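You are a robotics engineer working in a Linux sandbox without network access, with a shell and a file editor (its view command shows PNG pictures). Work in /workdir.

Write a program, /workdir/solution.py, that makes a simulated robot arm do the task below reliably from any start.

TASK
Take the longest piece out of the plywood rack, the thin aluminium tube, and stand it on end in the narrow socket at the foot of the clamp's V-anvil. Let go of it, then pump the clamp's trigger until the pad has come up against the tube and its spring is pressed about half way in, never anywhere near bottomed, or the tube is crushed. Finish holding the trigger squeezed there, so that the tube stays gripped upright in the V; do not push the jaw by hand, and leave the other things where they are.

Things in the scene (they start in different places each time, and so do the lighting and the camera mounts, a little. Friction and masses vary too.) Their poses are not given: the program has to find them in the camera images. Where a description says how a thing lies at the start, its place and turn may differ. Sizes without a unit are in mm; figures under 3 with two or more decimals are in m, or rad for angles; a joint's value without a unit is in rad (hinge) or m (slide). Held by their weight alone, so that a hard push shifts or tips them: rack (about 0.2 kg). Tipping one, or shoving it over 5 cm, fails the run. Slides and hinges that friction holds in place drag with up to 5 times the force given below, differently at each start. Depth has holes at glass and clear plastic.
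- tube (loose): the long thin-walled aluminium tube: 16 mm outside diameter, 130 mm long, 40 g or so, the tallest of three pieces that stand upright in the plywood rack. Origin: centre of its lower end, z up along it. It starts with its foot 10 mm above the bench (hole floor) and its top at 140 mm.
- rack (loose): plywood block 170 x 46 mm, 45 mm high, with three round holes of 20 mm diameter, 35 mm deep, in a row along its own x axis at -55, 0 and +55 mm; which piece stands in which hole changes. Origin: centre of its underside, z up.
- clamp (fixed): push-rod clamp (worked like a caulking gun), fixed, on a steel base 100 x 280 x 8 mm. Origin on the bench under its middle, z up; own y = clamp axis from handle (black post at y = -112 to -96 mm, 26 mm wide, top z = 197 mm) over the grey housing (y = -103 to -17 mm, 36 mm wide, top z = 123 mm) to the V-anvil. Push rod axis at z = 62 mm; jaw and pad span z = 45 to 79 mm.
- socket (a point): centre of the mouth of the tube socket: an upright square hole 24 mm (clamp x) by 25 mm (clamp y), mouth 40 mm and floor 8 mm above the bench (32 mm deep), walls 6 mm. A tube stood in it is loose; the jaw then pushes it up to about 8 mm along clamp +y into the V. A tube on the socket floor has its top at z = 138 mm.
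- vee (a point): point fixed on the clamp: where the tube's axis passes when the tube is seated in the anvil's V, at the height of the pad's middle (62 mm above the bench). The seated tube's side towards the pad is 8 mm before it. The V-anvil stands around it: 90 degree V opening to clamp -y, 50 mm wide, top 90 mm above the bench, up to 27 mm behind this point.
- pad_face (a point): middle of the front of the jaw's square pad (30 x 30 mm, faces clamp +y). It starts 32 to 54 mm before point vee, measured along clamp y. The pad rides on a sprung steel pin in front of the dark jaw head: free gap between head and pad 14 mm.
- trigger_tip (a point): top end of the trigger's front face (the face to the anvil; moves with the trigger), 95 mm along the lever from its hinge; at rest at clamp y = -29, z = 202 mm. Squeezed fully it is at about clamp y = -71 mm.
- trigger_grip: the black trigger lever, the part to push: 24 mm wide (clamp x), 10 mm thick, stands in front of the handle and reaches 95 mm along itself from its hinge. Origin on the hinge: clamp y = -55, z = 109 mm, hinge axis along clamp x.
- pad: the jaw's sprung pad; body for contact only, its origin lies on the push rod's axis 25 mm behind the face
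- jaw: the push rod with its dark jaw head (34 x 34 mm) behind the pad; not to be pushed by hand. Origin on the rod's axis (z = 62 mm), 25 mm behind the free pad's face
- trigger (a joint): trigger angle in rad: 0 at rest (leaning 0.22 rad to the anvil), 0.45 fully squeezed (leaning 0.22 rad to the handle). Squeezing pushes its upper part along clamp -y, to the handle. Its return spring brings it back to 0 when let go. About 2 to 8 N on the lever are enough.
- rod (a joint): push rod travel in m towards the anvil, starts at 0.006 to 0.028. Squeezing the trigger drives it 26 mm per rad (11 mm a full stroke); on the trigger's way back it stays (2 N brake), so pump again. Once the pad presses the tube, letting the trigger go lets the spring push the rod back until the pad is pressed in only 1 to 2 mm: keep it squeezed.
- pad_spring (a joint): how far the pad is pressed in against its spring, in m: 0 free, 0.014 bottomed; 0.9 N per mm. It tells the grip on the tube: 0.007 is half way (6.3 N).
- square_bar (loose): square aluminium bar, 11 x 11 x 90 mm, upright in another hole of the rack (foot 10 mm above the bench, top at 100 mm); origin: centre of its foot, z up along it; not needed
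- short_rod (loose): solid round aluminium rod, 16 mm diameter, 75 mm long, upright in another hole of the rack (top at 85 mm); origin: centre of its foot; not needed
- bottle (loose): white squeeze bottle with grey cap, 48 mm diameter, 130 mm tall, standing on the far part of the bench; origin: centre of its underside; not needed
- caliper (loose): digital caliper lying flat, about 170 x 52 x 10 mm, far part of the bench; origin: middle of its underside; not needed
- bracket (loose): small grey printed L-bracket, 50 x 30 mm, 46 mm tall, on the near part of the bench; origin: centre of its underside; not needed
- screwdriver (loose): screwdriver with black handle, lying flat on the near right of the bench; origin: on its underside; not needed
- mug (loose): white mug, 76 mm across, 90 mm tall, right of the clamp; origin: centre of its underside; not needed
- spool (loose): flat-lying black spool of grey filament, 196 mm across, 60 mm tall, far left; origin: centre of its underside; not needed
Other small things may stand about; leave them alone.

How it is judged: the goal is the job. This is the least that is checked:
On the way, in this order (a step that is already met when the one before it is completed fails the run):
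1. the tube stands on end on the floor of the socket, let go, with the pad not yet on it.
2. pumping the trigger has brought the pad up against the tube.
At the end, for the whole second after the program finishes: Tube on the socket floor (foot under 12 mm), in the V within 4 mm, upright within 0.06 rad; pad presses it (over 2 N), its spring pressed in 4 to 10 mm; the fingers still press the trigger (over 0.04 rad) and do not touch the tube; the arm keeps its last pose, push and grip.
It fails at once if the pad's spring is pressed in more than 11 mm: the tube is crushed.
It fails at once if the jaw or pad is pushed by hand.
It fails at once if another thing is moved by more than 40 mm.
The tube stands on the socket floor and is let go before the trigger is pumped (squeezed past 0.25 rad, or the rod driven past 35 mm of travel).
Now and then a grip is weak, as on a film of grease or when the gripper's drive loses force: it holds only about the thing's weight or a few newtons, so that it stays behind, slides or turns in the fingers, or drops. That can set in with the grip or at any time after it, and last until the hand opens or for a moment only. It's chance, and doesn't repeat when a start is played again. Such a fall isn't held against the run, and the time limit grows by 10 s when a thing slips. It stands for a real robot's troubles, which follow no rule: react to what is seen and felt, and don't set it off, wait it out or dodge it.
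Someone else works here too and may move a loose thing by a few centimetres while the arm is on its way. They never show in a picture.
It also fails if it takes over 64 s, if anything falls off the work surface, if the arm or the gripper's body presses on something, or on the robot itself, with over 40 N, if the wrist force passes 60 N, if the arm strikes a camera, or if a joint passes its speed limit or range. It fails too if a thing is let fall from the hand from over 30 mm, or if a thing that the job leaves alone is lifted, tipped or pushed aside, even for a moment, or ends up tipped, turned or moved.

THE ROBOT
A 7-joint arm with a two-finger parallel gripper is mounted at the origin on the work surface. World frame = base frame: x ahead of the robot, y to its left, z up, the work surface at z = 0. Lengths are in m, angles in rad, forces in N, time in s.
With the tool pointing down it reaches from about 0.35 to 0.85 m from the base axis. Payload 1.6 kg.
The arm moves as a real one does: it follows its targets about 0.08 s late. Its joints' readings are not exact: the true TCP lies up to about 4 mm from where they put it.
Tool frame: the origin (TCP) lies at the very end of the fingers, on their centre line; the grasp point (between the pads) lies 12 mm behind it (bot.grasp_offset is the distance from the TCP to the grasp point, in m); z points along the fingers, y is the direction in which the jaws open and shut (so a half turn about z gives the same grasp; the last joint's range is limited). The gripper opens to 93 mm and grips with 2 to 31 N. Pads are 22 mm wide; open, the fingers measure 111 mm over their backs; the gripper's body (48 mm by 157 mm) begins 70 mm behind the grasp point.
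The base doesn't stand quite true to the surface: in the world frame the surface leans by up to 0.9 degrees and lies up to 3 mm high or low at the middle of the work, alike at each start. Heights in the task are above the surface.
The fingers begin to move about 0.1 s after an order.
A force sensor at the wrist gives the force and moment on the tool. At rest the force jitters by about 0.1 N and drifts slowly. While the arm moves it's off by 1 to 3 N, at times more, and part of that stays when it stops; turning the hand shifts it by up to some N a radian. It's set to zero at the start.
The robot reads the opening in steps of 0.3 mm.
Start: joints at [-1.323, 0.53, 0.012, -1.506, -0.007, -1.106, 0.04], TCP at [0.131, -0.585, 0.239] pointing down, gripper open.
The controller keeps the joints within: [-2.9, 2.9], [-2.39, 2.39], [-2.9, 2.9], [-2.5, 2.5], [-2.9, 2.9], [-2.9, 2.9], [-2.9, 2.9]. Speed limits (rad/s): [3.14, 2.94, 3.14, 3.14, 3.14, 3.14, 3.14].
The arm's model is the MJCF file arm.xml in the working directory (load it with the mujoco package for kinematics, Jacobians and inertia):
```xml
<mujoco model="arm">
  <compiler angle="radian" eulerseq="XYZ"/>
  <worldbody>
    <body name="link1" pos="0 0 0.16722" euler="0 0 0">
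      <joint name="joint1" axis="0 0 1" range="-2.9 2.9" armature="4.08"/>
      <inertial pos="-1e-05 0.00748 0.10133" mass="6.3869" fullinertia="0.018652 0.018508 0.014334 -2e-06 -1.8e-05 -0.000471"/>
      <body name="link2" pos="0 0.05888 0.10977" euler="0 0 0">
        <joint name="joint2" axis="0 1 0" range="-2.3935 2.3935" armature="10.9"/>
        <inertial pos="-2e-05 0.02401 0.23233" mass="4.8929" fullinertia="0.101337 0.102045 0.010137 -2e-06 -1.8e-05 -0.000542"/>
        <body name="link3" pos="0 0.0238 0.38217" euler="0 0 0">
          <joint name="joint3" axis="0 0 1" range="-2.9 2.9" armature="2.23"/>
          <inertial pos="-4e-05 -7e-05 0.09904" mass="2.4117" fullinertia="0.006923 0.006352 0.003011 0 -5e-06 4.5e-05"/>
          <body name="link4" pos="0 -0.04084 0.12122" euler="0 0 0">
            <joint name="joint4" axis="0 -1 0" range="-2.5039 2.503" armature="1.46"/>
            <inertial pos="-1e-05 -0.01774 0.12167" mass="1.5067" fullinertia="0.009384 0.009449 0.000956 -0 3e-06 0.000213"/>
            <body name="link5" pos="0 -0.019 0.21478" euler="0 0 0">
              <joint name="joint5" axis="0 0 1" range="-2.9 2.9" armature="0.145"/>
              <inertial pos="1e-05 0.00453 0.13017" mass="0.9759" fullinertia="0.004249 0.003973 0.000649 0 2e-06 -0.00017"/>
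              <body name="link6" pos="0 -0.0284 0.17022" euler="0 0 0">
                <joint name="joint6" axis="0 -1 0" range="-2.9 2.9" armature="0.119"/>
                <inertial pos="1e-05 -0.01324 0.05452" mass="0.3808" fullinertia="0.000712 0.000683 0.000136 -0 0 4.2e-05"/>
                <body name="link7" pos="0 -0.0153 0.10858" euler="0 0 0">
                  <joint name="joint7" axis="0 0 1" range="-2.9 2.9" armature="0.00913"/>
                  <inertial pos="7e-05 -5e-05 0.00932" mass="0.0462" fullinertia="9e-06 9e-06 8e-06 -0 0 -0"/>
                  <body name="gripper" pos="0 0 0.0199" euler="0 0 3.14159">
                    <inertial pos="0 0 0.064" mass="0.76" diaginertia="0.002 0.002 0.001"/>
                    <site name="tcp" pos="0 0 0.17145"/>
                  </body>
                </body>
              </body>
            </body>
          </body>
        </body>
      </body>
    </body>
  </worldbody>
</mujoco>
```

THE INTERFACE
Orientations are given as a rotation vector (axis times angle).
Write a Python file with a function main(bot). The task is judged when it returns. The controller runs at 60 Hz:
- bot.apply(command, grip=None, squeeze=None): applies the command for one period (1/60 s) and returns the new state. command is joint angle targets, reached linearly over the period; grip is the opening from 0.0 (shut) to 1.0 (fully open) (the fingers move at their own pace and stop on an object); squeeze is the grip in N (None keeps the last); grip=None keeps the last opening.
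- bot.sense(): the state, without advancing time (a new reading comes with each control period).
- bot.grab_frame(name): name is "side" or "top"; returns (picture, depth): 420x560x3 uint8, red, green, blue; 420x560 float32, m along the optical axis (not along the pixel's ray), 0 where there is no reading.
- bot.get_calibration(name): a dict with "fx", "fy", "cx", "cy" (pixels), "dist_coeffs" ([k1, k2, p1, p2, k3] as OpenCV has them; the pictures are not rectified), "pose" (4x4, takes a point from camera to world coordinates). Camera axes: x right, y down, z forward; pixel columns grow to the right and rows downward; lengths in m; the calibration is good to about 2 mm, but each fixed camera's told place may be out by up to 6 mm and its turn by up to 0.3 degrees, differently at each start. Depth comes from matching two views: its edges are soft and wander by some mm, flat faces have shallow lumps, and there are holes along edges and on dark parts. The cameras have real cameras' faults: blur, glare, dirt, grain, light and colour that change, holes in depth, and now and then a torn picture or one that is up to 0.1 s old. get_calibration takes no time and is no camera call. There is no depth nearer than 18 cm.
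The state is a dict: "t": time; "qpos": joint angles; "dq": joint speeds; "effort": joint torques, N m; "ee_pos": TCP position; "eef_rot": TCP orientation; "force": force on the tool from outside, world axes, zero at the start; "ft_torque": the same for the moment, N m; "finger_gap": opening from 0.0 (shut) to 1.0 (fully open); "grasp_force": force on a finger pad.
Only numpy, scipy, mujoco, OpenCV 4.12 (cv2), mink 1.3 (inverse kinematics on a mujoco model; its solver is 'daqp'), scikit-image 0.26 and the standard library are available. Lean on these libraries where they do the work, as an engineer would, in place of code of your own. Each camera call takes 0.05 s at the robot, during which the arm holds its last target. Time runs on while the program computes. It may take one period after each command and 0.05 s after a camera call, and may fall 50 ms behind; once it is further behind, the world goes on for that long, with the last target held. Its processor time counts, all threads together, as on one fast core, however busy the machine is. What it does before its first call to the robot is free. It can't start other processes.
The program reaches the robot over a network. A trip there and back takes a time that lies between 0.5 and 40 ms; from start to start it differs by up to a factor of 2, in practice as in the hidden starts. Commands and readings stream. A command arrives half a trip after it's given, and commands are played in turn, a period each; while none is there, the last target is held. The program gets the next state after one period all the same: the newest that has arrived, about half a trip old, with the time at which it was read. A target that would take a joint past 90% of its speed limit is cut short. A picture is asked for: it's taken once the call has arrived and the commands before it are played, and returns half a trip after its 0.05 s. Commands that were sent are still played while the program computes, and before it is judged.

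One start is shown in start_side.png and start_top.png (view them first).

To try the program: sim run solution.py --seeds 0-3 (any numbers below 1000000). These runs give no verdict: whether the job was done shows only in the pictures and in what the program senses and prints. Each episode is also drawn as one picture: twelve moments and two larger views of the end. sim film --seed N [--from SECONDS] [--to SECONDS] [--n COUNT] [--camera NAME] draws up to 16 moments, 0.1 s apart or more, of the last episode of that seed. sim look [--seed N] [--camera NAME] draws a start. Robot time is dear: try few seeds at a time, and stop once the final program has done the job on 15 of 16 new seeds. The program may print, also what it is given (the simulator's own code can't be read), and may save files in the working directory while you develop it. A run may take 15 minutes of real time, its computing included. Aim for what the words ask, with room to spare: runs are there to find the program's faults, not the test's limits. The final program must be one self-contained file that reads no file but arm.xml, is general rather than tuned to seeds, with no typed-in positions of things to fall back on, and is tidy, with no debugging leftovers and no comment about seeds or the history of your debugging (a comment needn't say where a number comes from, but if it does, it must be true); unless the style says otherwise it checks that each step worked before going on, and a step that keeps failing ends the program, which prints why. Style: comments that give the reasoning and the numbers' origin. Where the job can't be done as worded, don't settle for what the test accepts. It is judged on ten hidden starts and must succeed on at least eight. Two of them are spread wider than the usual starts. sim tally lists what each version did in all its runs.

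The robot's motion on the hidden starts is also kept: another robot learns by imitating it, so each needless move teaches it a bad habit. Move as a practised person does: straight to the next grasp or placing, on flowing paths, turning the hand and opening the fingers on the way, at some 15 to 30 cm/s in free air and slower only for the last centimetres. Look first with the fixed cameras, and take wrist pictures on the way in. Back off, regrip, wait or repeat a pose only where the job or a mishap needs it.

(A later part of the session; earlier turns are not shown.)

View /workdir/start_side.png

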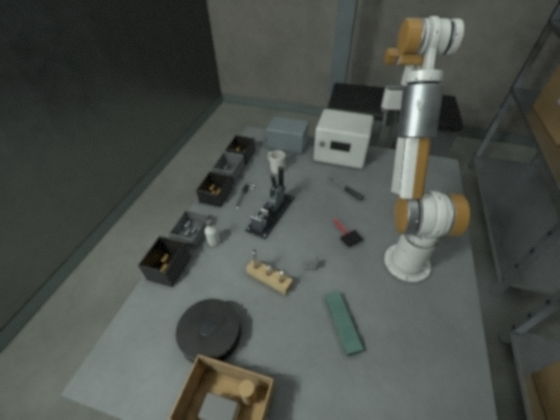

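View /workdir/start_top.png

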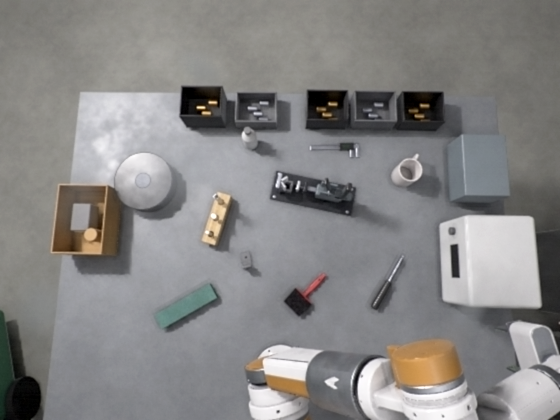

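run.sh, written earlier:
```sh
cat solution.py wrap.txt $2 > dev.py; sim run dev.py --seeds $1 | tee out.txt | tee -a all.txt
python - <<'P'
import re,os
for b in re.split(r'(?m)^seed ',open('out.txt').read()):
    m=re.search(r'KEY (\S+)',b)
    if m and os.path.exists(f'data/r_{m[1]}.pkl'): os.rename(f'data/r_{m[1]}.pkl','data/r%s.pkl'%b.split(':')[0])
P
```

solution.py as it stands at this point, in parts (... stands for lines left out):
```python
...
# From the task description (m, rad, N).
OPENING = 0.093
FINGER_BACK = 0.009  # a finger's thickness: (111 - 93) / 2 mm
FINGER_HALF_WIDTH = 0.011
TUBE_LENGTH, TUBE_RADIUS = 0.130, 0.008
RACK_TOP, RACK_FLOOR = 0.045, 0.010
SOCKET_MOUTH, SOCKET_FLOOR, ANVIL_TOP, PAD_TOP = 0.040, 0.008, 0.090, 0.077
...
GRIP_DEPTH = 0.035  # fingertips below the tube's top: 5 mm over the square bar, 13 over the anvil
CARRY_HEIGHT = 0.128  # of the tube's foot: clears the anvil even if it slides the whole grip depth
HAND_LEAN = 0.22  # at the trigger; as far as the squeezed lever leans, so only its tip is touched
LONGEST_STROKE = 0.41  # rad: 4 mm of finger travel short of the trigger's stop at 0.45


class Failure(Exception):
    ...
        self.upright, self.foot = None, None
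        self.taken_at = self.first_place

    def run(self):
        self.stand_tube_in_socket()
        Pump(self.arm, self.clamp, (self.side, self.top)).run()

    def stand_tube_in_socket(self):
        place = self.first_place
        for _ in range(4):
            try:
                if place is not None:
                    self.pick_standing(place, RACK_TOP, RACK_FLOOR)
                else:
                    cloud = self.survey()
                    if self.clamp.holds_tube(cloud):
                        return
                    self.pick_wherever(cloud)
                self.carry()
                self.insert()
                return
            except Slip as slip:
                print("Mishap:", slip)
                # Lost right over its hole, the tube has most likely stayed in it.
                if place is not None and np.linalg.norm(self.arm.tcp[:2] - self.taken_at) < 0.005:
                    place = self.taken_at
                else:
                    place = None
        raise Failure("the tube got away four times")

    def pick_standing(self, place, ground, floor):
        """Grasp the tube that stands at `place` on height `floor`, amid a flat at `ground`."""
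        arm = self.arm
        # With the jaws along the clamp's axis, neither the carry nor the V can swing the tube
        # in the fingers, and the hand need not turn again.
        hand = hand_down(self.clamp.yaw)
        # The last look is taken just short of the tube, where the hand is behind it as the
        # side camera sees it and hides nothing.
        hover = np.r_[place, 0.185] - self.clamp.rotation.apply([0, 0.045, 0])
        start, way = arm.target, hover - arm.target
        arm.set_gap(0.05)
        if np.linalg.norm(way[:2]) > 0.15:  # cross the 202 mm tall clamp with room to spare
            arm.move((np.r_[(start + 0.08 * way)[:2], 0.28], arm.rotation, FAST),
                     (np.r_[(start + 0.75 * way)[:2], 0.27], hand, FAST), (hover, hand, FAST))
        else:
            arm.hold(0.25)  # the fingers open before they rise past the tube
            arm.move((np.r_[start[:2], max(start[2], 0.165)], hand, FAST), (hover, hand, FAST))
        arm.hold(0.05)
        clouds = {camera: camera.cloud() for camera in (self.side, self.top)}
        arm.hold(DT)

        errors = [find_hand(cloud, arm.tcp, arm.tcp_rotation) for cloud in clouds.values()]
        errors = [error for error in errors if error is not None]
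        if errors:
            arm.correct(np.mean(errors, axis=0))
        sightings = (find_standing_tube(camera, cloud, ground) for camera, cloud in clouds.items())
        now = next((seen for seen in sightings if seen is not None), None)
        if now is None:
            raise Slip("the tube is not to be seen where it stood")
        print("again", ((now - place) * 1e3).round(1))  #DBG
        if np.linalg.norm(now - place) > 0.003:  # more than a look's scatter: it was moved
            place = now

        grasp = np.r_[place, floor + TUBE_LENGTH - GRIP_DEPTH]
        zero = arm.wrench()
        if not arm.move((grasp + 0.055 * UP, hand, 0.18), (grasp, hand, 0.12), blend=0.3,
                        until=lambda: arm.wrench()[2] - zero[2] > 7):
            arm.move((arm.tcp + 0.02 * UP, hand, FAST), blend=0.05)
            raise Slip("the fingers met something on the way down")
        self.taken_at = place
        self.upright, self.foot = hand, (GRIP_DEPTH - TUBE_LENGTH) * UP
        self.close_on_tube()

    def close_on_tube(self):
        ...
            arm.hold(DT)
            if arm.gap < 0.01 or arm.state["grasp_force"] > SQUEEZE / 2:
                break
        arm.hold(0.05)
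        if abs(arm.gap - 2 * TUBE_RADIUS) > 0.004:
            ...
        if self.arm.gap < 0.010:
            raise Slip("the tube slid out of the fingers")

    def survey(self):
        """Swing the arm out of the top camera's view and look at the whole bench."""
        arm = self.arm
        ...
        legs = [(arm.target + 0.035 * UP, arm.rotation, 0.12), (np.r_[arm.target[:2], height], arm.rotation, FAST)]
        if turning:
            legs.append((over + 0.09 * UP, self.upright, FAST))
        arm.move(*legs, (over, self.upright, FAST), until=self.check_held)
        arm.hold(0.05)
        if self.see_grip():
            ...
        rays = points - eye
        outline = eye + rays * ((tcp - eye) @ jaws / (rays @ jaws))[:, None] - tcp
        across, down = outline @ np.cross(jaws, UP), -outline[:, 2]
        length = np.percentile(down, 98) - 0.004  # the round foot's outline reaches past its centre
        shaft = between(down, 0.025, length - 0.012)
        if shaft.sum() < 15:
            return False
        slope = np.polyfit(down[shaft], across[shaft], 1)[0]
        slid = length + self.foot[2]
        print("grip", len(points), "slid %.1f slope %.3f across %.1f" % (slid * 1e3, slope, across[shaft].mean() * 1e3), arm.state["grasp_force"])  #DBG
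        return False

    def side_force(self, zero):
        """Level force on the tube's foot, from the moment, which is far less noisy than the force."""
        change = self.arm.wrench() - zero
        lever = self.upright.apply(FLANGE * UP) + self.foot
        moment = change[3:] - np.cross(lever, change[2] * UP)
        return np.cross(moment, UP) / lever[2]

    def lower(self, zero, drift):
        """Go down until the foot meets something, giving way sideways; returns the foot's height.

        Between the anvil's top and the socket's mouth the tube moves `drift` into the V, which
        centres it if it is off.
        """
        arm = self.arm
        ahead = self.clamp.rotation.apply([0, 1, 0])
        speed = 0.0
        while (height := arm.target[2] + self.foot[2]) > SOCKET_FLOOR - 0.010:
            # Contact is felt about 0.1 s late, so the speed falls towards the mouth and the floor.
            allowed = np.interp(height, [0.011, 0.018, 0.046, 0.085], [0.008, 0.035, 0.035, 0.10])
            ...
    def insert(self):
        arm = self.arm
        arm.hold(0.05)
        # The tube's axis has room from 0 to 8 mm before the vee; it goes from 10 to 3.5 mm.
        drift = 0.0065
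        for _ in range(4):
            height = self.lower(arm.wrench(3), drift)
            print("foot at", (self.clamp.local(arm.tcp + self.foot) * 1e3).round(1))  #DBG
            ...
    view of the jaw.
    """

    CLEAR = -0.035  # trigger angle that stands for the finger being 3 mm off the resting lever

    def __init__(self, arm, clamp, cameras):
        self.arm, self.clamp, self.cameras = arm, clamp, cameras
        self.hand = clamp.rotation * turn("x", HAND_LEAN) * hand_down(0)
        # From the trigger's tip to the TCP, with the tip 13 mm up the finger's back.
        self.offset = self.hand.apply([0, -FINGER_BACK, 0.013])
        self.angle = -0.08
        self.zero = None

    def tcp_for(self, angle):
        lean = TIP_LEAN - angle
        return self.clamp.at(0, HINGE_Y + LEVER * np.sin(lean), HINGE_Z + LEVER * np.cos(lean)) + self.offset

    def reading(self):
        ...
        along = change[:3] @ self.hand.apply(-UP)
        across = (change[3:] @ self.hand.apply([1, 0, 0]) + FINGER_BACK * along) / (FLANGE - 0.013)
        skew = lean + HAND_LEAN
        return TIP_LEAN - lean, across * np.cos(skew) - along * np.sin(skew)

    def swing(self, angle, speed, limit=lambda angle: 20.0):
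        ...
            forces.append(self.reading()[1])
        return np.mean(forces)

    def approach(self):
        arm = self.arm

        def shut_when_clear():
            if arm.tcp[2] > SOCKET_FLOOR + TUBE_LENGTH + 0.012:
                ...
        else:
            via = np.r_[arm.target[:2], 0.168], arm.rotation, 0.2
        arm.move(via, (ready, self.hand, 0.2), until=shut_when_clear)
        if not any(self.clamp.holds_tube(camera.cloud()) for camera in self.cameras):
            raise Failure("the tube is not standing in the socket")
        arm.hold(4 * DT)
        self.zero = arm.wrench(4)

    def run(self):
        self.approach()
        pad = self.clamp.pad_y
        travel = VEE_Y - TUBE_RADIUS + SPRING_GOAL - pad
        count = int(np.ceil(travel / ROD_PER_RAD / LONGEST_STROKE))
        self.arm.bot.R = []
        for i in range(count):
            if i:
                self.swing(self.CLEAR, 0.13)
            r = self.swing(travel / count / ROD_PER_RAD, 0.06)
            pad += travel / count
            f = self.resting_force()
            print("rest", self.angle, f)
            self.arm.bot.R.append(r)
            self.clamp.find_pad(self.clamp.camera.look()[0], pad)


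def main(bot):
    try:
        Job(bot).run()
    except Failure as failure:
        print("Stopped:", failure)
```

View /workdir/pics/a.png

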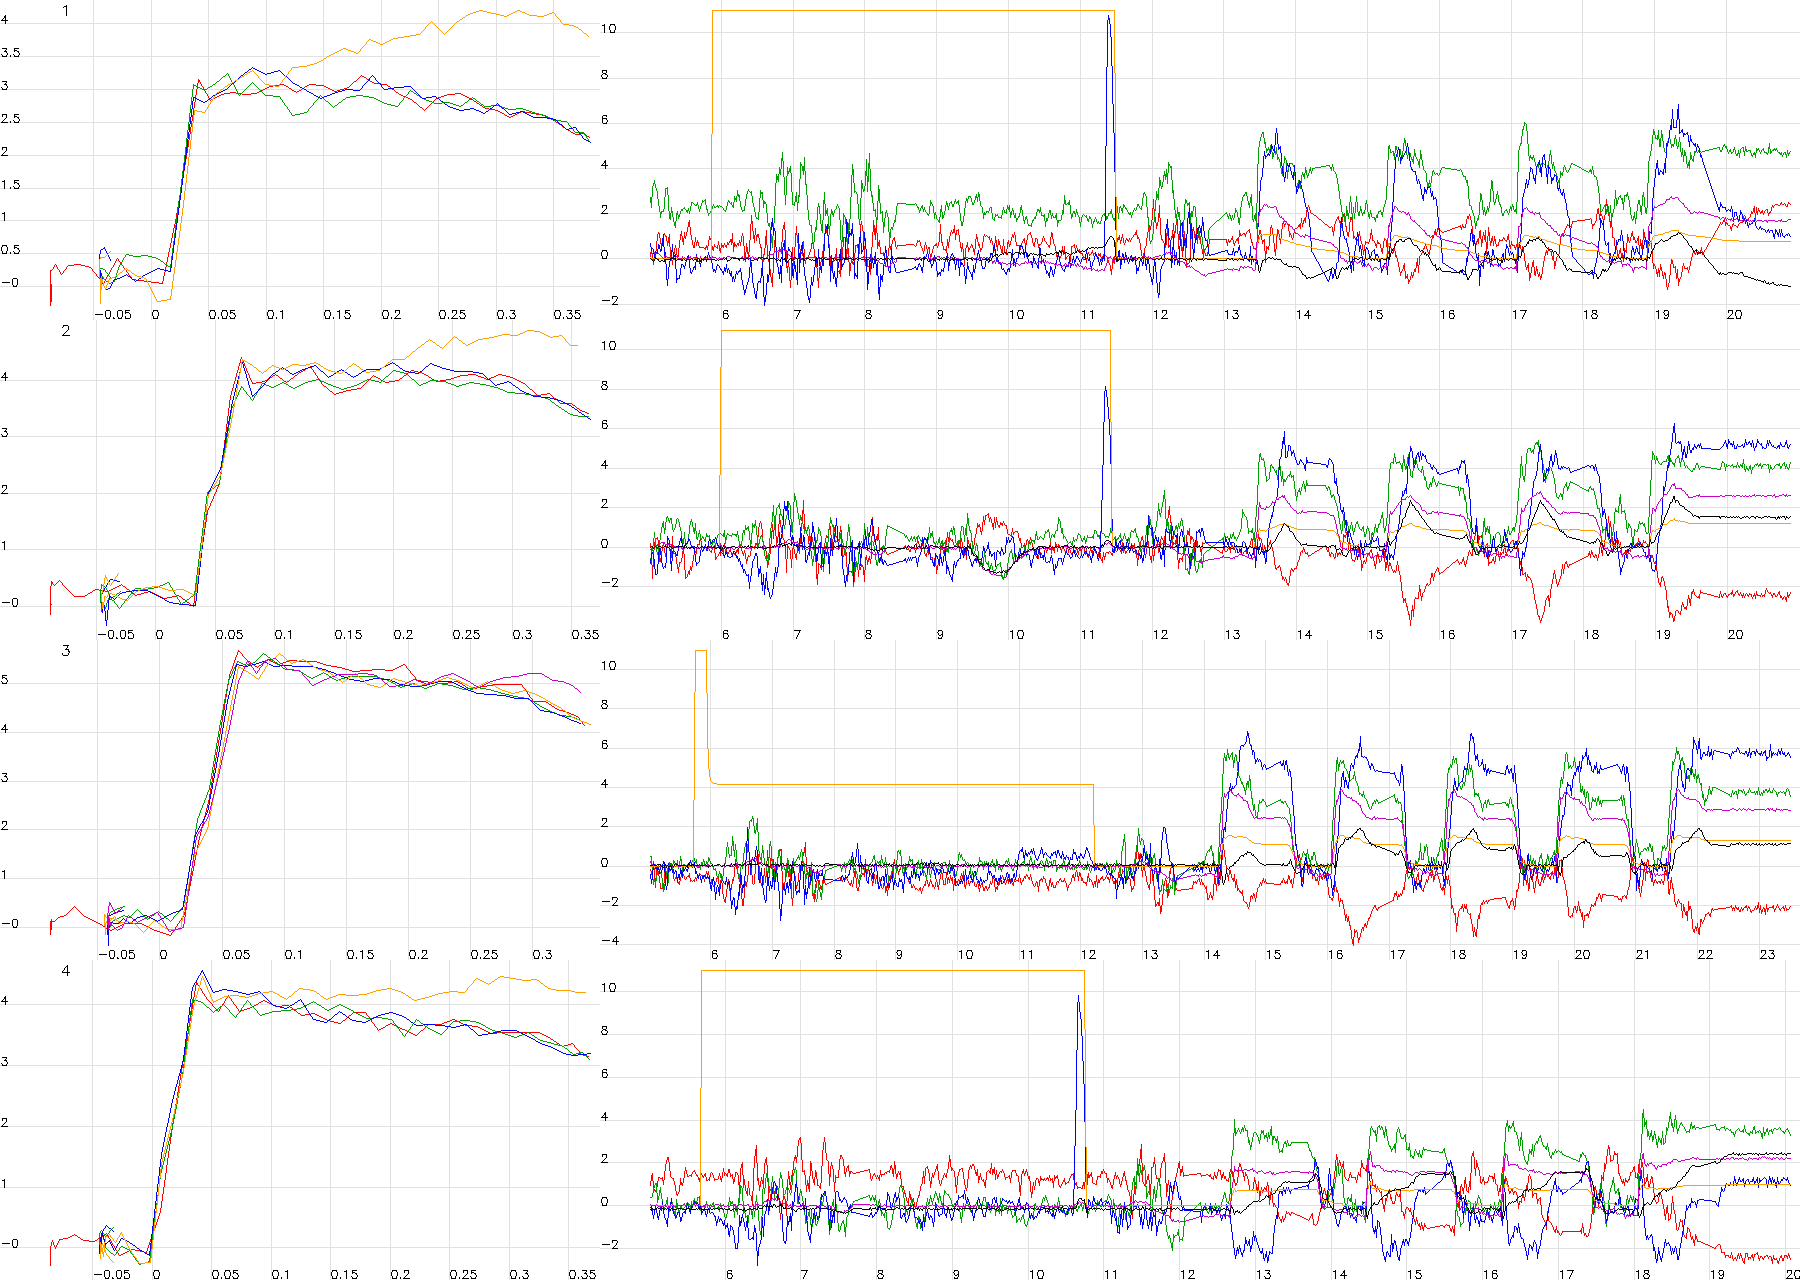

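```bash
cd /workdir; cp solution.py v2.py; cat > ed.py <<'E'
s=open('solution.py').read()
def rep(a,b):
    global s
    assert s.count(a)==1,a
    s=s.replace(a,b)
def span(a,b,new):
    global s
    i=s.index(a);j=s.index(b,i) if b else len(s);s=s[:i]+new+s[j:]
def save(): open('solution.py','w').write(s)
E
cat > edit.py <<'E'
from ed import *
rep("LONGEST_STROKE = 0.41  # rad: 4 mm of finger travel short of the trigger's stop at 0.45\n","")
span('''    def run(self):
        self.stand''','    def pick_standing','''    def run(self):
        pump = Pump(self.arm, self.clamp)
        place = self.first_place
        for _ in range(4):
            try:
                self.stand_tube_in_socket(place)
                pump.approach()
                if self.tube_in_socket():
                    break
                raise Slip("the tube is not standing in the socket")
            except Slip as slip:
                print("Mishap:", slip)
                # Lost right over its hole, the tube has most likely stayed in it.
                stayed = place is not None and np.linalg.norm(self.arm.tcp[:2] - self.taken_at) < 0.005
                place = self.taken_at if stayed else None
        else:
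            raise Failure("the tube got away four times")
        pressed = pump.run()
        if not self.tube_in_socket():
            raise Failure("the tube is no longer to be seen in the V")
        print(f"Holding the tube in the V, the spring pressed in about {pressed * 1000:.1f} mm.")

    def tube_in_socket(self):
        return any(self.clamp.holds_tube(camera.cloud()) for camera in (self.side, self.top))

    def stand_tube_in_socket(self, place):
        """Take the tube from `place` in the rack or, if that is None, from wherever it is found."""
        if place is not None:
            self.pick_standing(place, RACK_TOP, RACK_FLOOR)
        else:
            cloud = self.survey()
            if self.clamp.holds_tube(cloud):
                return
            self.pick_wherever(cloud)
        self.carry()
        self.insert()

''')
rep('''    def survey(self):''','''    def grip_is_weak(self):
        return self.arm.state["grasp_force"] < 0.7 * SQUEEZE

    def survey(self):''')
span('        arm.move(*legs, (over, self.upright','        arm.hold(0.05)','''        legs.append((over, self.upright, FAST))
        start, hand = arm.target, arm.rotation

        def gives_way_at_lift_off():
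            self.check_held()
            return arm.target[2] - start[2] < 0.025 and self.grip_is_weak()  # the hole is 35 mm deep

        if not arm.move(*legs, until=gives_way_at_lift_off):
            print("Mishap: the grip lost its force; setting the tube down to grip it again")
            arm.move((start + 0.001 * UP, hand, 0.08), blend=0.2)
            arm.set_gap(0.03)
            arm.hold(0.3)
            self.close_on_tube()
            arm.move(*legs, until=self.check_held)
''')
span('        length = np.percentile(down','    def side_force','''        length = np.percentile(down, 98)
        shaft = between(down, 0.025, length - 0.016)
        if shaft.sum() < 15:
            return False
        # The tilt shows twice: as the shaft's slope, and as its offset from the pads it turns in.
        slope = np.polyfit(down[shaft], across[shaft], 1)[0]
        tilt = np.arctan((slope + across[shaft].mean() / (down[shaft].mean() + PAD_MIDDLE)) / 2)
        slid = length / np.cos(tilt) + self.foot[2]
        print("grip", len(points), "slid %.1f slope %.3f tilt %.3f" % (slid * 1e3, slope, tilt), arm.state["grasp_force"])  #DBG
        # A firmly held tube reads within about 4 mm and 0.05 rad, so small readings are ignored.
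        has_slid, has_turned = slid > 0.009, abs(tilt) > 0.09
        if has_slid:
            print(f"Mishap: the tube slid {slid * 1000:.0f} mm in the fingers")
            self.foot = self.foot - slid * UP
        if has_turned:
            print(f"Mishap: the tube turned {tilt:.2f} rad in the fingers")
            self.upright = Rotation.from_rotvec(tilt * jaws) * self.upright
            self.foot = self.foot + np.r_[self.upright.apply(-PAD_MIDDLE * UP)[:2], 0]
        return has_slid or has_turned

''')
rep('''            self.upright = Rotation.from_rotvec(tilt * jaws) * self.upright
            self.foot = self.foot + np.r_[self.upright.apply(-PAD_MIDDLE * UP)[:2], 0]
''','''            self.upright = Rotation.from_rotvec(tilt * jaws) * self.upright
            self.foot = self.foot + PAD_MIDDLE * np.sin(tilt) * np.cross(jaws, UP)
''')
rep("FINGER_HALF_WIDTH = 0.011\n","PAD_MIDDLE = 0.012  # the finger pads' middle, behind the TCP\n")
rep("> SOCKET_FLOOR - 0.010:","> SOCKET_FLOOR - 0.004:")
rep('''        centres it if it is off.
''','''        centres it if it is off. In a weak grip it slides before the floor is felt, so the way
        also ends 4 mm past the floor.
''')
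span("        # The tube's axis has room","        for _ in range(4):\n            height",'''        # The socket takes the tube's axis from 0 to 8 mm before the vee; it goes from 10 to 3 mm.
        # A weak grip would not feel the rim, so then it goes to 1.5 mm and the V guides it more.
        drift = 0.0085 if self.grip_is_weak() else 0.007
''')
span("    CLEAR = -0.035","        self.hand = clamp",'''    CLEAR = -0.05  # the trigger angle that stands for the finger being 5 mm off the resting lever
    LONGEST = 0.0104  # rod travel of a stroke to 0.40 rad, 5 mm of finger travel short of the stop
    LAST = 0.0092  # at most, for the closing stroke, so that 2 mm are left for trimming
    STIFFNESS = SPRING_RATE * ROD_PER_RAD / LEVER  # at the trigger's tip: 0.25 N per mm of spring

    def __init__(self, arm, clamp):
        self.arm, self.clamp = arm, clamp
''')
rep("        self.angle = -0.08\n","        # Finger travel that does not move the rod: 0.01 to 0.035 rad as measured, refined as it pumps.\n        self.slack = 0.02\n        self.angle = -0.10\n")
rep("lean = TIP_LEAN - angle\n","lean = TIP_LEAN - angle - self.slack\n")
rep("return TIP_LEAN - lean, across","return TIP_LEAN - lean - self.slack, across")
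span("    def swing","    def approach",'''    def swing(self, angle, speed, limit=15.0):
        """Follow the tip's arc, so that the finger does not rub; stop if the force passes `limit`.

        Returns the typical force on the way.
        """
        readings = []

        def too_hard():
            readings.append(self.reading())
            return np.mean(readings[-3:], axis=0)[1] > limit

        count = int(abs(angle - self.angle) / 0.1) + 1
        legs = [(self.tcp_for(a), self.hand, speed) for a in np.linspace(self.angle, angle, count + 1)[1:]]
        self.angle = angle
        if not self.arm.move(*legs, blend=0.2, until=too_hard):
            self.angle = readings[-1][0]
            self.arm.move((self.tcp_for(self.angle), self.hand, FAST), blend=0.04)
        return np.median([force for _, force in readings[len(readings) // 3:]])

    def resting_force(self, settle=0.12):
        self.arm.hold(settle)
        forces = []
        for _ in range(4):
            self.arm.hold(DT)
            forces.append(self.reading()[1])
        return np.mean(forces)

''')
rep('''    def approach(self):
''','''    def approach(self):
        """Go to 1 cm before the trigger, shutting the fingers once they are over the tube."""
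''')
span("        if not any(self.clamp.holds_tube(camera.cloud()) for camera in self.cameras)","def main",'''
    def run(self):
        """Pump until the spring is half way in and stay there; returns its compression."""
        self.arm.hold(4 * DT)
        self.zero = self.arm.wrench(4)
        touch = VEE_Y - TUBE_RADIUS
        face = self.clamp.pad_y  # where the pad's face would be if nothing were in its way
        travel = touch + SPRING_GOAL - face
        count = 2 + max(int(np.ceil((travel - 2 * self.LAST) / self.LONGEST)), 0)
        limit, free_force = 15.0, None

        for made in range(1, count + 1):
            # The last two strokes are alike, so that friction and the return spring take the
            # same force in both and the difference is the pad's spring alone.
            left, travel = count - made + 1, touch + SPRING_GOAL - face
            stroke = travel / left
            if left > 2:
                stroke = max(stroke, (travel - 2 * self.LAST) / (left - 2))
            angle = min(stroke, self.LONGEST) / ROD_PER_RAD
            if made > 1:
                self.swing(self.CLEAR, 0.14)
            moving_force = self.swing(angle, 0.065, limit)
            face += self.angle * ROD_PER_RAD
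            if made == 1:
                if self.angle < angle or moving_force < 0.6:
                    raise Failure("the trigger is blocked, or the finger missed it")
                limit = moving_force + 0.0085 * self.STIFFNESS  # stops the spring short of 11 mm
            if left == 1 or self.angle < angle:
                break
            if made == 1 or face < VEE_Y - 0.021:  # further on, the pad blends with the socket's wall
                behind = face - self.clamp.find_pad(self.clamp.camera.look()[0], face)
                face -= behind
                self.slack += np.clip(behind / ROD_PER_RAD / made, -0.025, 0.025)
                free_force = self.resting_force(settle=0)
            elif left == 2:
                # Should the pad be on the tube already, the earlier reading is the lower one.
                free_force = min(self.resting_force(), free_force + 0.15)
            print("stroke %.3f slack %.3f moving %.2f free %.2f" % (angle, self.slack, moving_force, free_force))  #DBG
        return self.trim(face - touch, free_force, limit)

    def trim(self, reckoned, free_force, limit):
        """Weigh the spring at the trigger and squeeze on if it is short of half way."""
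        for _ in range(8):
            felt = (self.resting_force() - free_force) / self.STIFFNESS
            # Each is good to about 1 mm. If they disagree, the force is the direct evidence.
            pressed = (felt + reckoned) / 2 if abs(felt - reckoned) < 0.003 else felt
            print("angle %.3f felt %.1f reckoned %.1f" % (self.angle, felt * 1e3, reckoned * 1e3))  #DBG
            if abs(pressed - SPRING_GOAL) < 0.001:
                return pressed
            if self.angle > 0.425 and pressed < SPRING_GOAL:
                # The stroke is used up. The rod slips back by an unknown way when the trigger
                # is let go, so from here on only the force counts.
                self.swing(self.CLEAR, 0.14)
                angle, reckoned = 0.1, np.inf
            else:
                angle = np.clip(self.angle + (SPRING_GOAL - pressed) / ROD_PER_RAD, 0.08, 0.43)
                reckoned += (angle - self.angle) * ROD_PER_RAD
            if pressed > SPRING_GOAL:
                # Easing off reverses the friction, which spoils the weighing, and may leave the
                # rod where it is; so it is done once, and only when well past half way.
                if pressed < 0.009:
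                    return pressed
                self.swing(angle, 0.03)
                raise Failure(f"the spring went in {pressed * 1000:.1f} mm; eased off, but cannot confirm by how much")
            self.swing(angle, 0.03, limit)
        raise Failure("the pad does not come to press on the tube")


''')
save()
E
python edit.py && bash run.sh 3-8 | grep -v -e drawn
```

```text
seed 3: ran (22.97 s, 0.12 s of it while the program computed)
  peaks (forces smoothed over 0.04 s; joint_speed as a share of its limit): {'wrist_N': 9.41, 'joint_speed': 0.25}
  printed:
    pad 40.6 40.0
    tube [0.47293181 0.19639739] [0.47279391 0.20595314] clamp [ 0.56508875 -0.15332143  0.        ] 0.17341741360715868
    hand 332 [ 0.1 -4.7  0.8] 0.91
    hand 324 [0.6 0.3 2.7] 0.84
    again [ 1.6 -0.3]
    grip 52 slid -0.1 slope 0.060 tilt 0.026 21.98953539133072
    foot at [-0.2 83.4  7.4]
    pad 49.2 48.6
    stroke 0.354 slack 0.043 moving 5.04 free 4.10
    pad 58.1 58.1
    stroke 0.365 slack 0.043 moving 4.98 free 3.82
    stroke 0.365 slack 0.043 moving 4.95 free 3.82
    stroke 0.354 slack 0.043 moving 4.88 free 3.95
    angle 0.354 felt 5.6 reckoned 7.0
    Holding the tube in the V, the spring pressed in about 6.3 mm.
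    KEY 0.34304 T 20.3833
seed 4: ran (20.84 s, 0.12 s of it while the program computed)
  peaks (forces smoothed over 0.04 s; joint_speed as a share of its limit): {'wrist_N': 7.11, 'joint_speed': 0.3}
  printed:
    pad 46.8 47.2
    tube [0.49904409 0.21381529] [0.50251337 0.21332114] clamp [ 0.54249374 -0.0998566   0.        ] -0.2936089220363457
    hand 591 [-4.5  2.3 -6.2] 0.98
    hand 265 [-2.1  3.  -4.8] 0.86
    again [0.2 0.3]
    grip 47 slid 4.6 slope -0.071 tilt -0.047 21.99985384941101
    foot at [ 0.  84.1  8.8]
    pad 57.4 57.2
    stroke 0.392 slack 0.028 moving 3.58 free 3.14
    stroke 0.400 slack 0.028 moving 3.64 free 3.14
    stroke 0.354 slack 0.028 moving 3.83 free 3.15
    angle 0.354 felt 5.9 reckoned 7.0
    Holding the tube in the V, the spring pressed in about 6.4 mm.
    KEY 0.33305 T 18.2667
seed 5: ran (23.09 s, 0.16 s of it while the program computed)
  peaks (forces smoothed over 0.04 s; joint_speed as a share of its limit): {'wrist_N': 6.96, 'joint_speed': 0.28}
  printed:
    pad 36.0 36.8
    tube [0.46116396 0.23020328] [0.46263251 0.2252943 ] clamp [ 0.48538899 -0.14188706  0.        ] 0.23581217312084457
    hand 195 [-4.7  6.2 -3.3] 1.12
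    hand 341 [ 1.2  2.7 -2.6] 0.71
    again [-1.3  0.1]
    grip 67 slid 7.9 slope -0.020 tilt -0.013 22.000200748443604
    foot at [ 0.1 84.   8.4]
    pad 47.1 46.7
    stroke 0.395 slack 0.035 moving 3.97 free 2.94
    pad 57.1 57.9
    stroke 0.400 slack 0.020 moving 3.93 free 2.79
    stroke 0.374 slack 0.020 moving 3.89 free 2.79
    stroke 0.354 slack 0.020 moving 3.91 free 2.94
    angle 0.354 felt 7.8 reckoned 7.0
    Holding the tube in the V, the spring pressed in about 7.4 mm.
    KEY 0.32017 T 20.45
seed 6: ran (23.09 s, 0.1 s of it while the program computed)
  peaks (forces smoothed over 0.04 s; joint_speed as a share of its limit): {'wrist_N': 6.62, 'joint_speed': 0.25}
  printed:
    pad 46.0 45.6
    tube [0.62925164 0.32768397] [0.62822582 0.33144949] clamp [ 0.60428346 -0.15672713  0.        ] -0.17385452919278133
    hand 813 [-1.8  4.  -1.8] 1.13
    hand 517 [-0.   4.7  0.6] 0.56
    again [0.3 0. ]
    grip 47 slid 1.9 slope -0.080 tilt -0.052 21.93101791664958
    foot at [-0.2 83.7  7. ]
    pad 53.7 54.9
    stroke 0.311 slack -0.005 moving 4.07 free 3.53
    pad 62.7 62.1
    stroke 0.299 slack 0.007 moving 4.22 free 3.57
    stroke 0.307 slack 0.007 moving 4.22 free 3.57
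    stroke 0.307 slack 0.007 moving 4.14 free 3.71
    angle 0.307 felt 7.2 reckoned 7.0
    Holding the tube in the V, the spring pressed in about 7.1 mm.
    KEY 0.31212 T 20.5333
seed 7: ran (21.48 s, 0.05 s of it while the program computed)
  peaks (forces smoothed over 0.04 s; joint_speed as a share of its limit): {'wrist_N': 8.27, 'joint_speed': 0.27}
  printed:
    pad 44.8 45.8
    tube [0.44681182 0.19190662] [0.45310561 0.19874561] clamp [ 0.56809841 -0.0804067   0.        ] 0.020705955320062308
    hand 399 [-5.3 -1.9 -1. ] 1.21
    hand 277 [-4.8  0.7 -0.1] 0.78
    again [ 1.7 -2.6]
    grip 51 slid 5.0 slope -0.008 tilt -0.011 21.997743844985962
    foot at [ 0.1 84.   8.4]
    pad 53.8 53.8
    stroke 0.309 slack 0.020 moving 3.72 free 3.07
    pad 61.9 62.3
    stroke 0.309 slack 0.012 moving 3.66 free 3.02
    stroke 0.304 slack 0.012 moving 3.70 free 3.02
    stroke 0.304 slack 0.012 moving 3.62 free 3.10
    angle 0.304 felt 7.6 reckoned 7.0
    Holding the tube in the V, the spring pressed in about 7.3 mm.
    KEY 0.30129 T 18.925
seed 8: ran (20.88 s, 0.05 s of it while the program computed)
  peaks (forces smoothed over 0.04 s; joint_speed as a share of its limit): {'wrist_N': 6.91, 'joint_speed': 0.32}
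  printed:
    pad 47.8 47.8
    tube [0.61085301 0.26224014] [0.60805603 0.25764311] clamp [ 0.53276658 -0.00889403  0.        ] -0.2805038549575563
    hand 725 [ 0.1  3.1 -3.2] 1.27
    hand 388 [-0.4  0.3 -0.6] 0.85
    again [0.2 0.8]
    grip 60 slid 1.4 slope -0.004 tilt -0.007 21.889675464481115
    foot at [ 0.1 84.   7.5]
    pad 57.7 58.9
    stroke 0.381 slack -0.005 moving 2.11 free 1.94
    stroke 0.347 slack -0.005 moving 2.08 free 1.94
    stroke 0.347 slack -0.005 moving 2.13 free 2.00
    angle 0.347 felt 7.4 reckoned 7.0
    Holding the tube in the V, the spring pressed in about 7.2 mm.
    KEY 0.31629 T 18.3417
6 run
```

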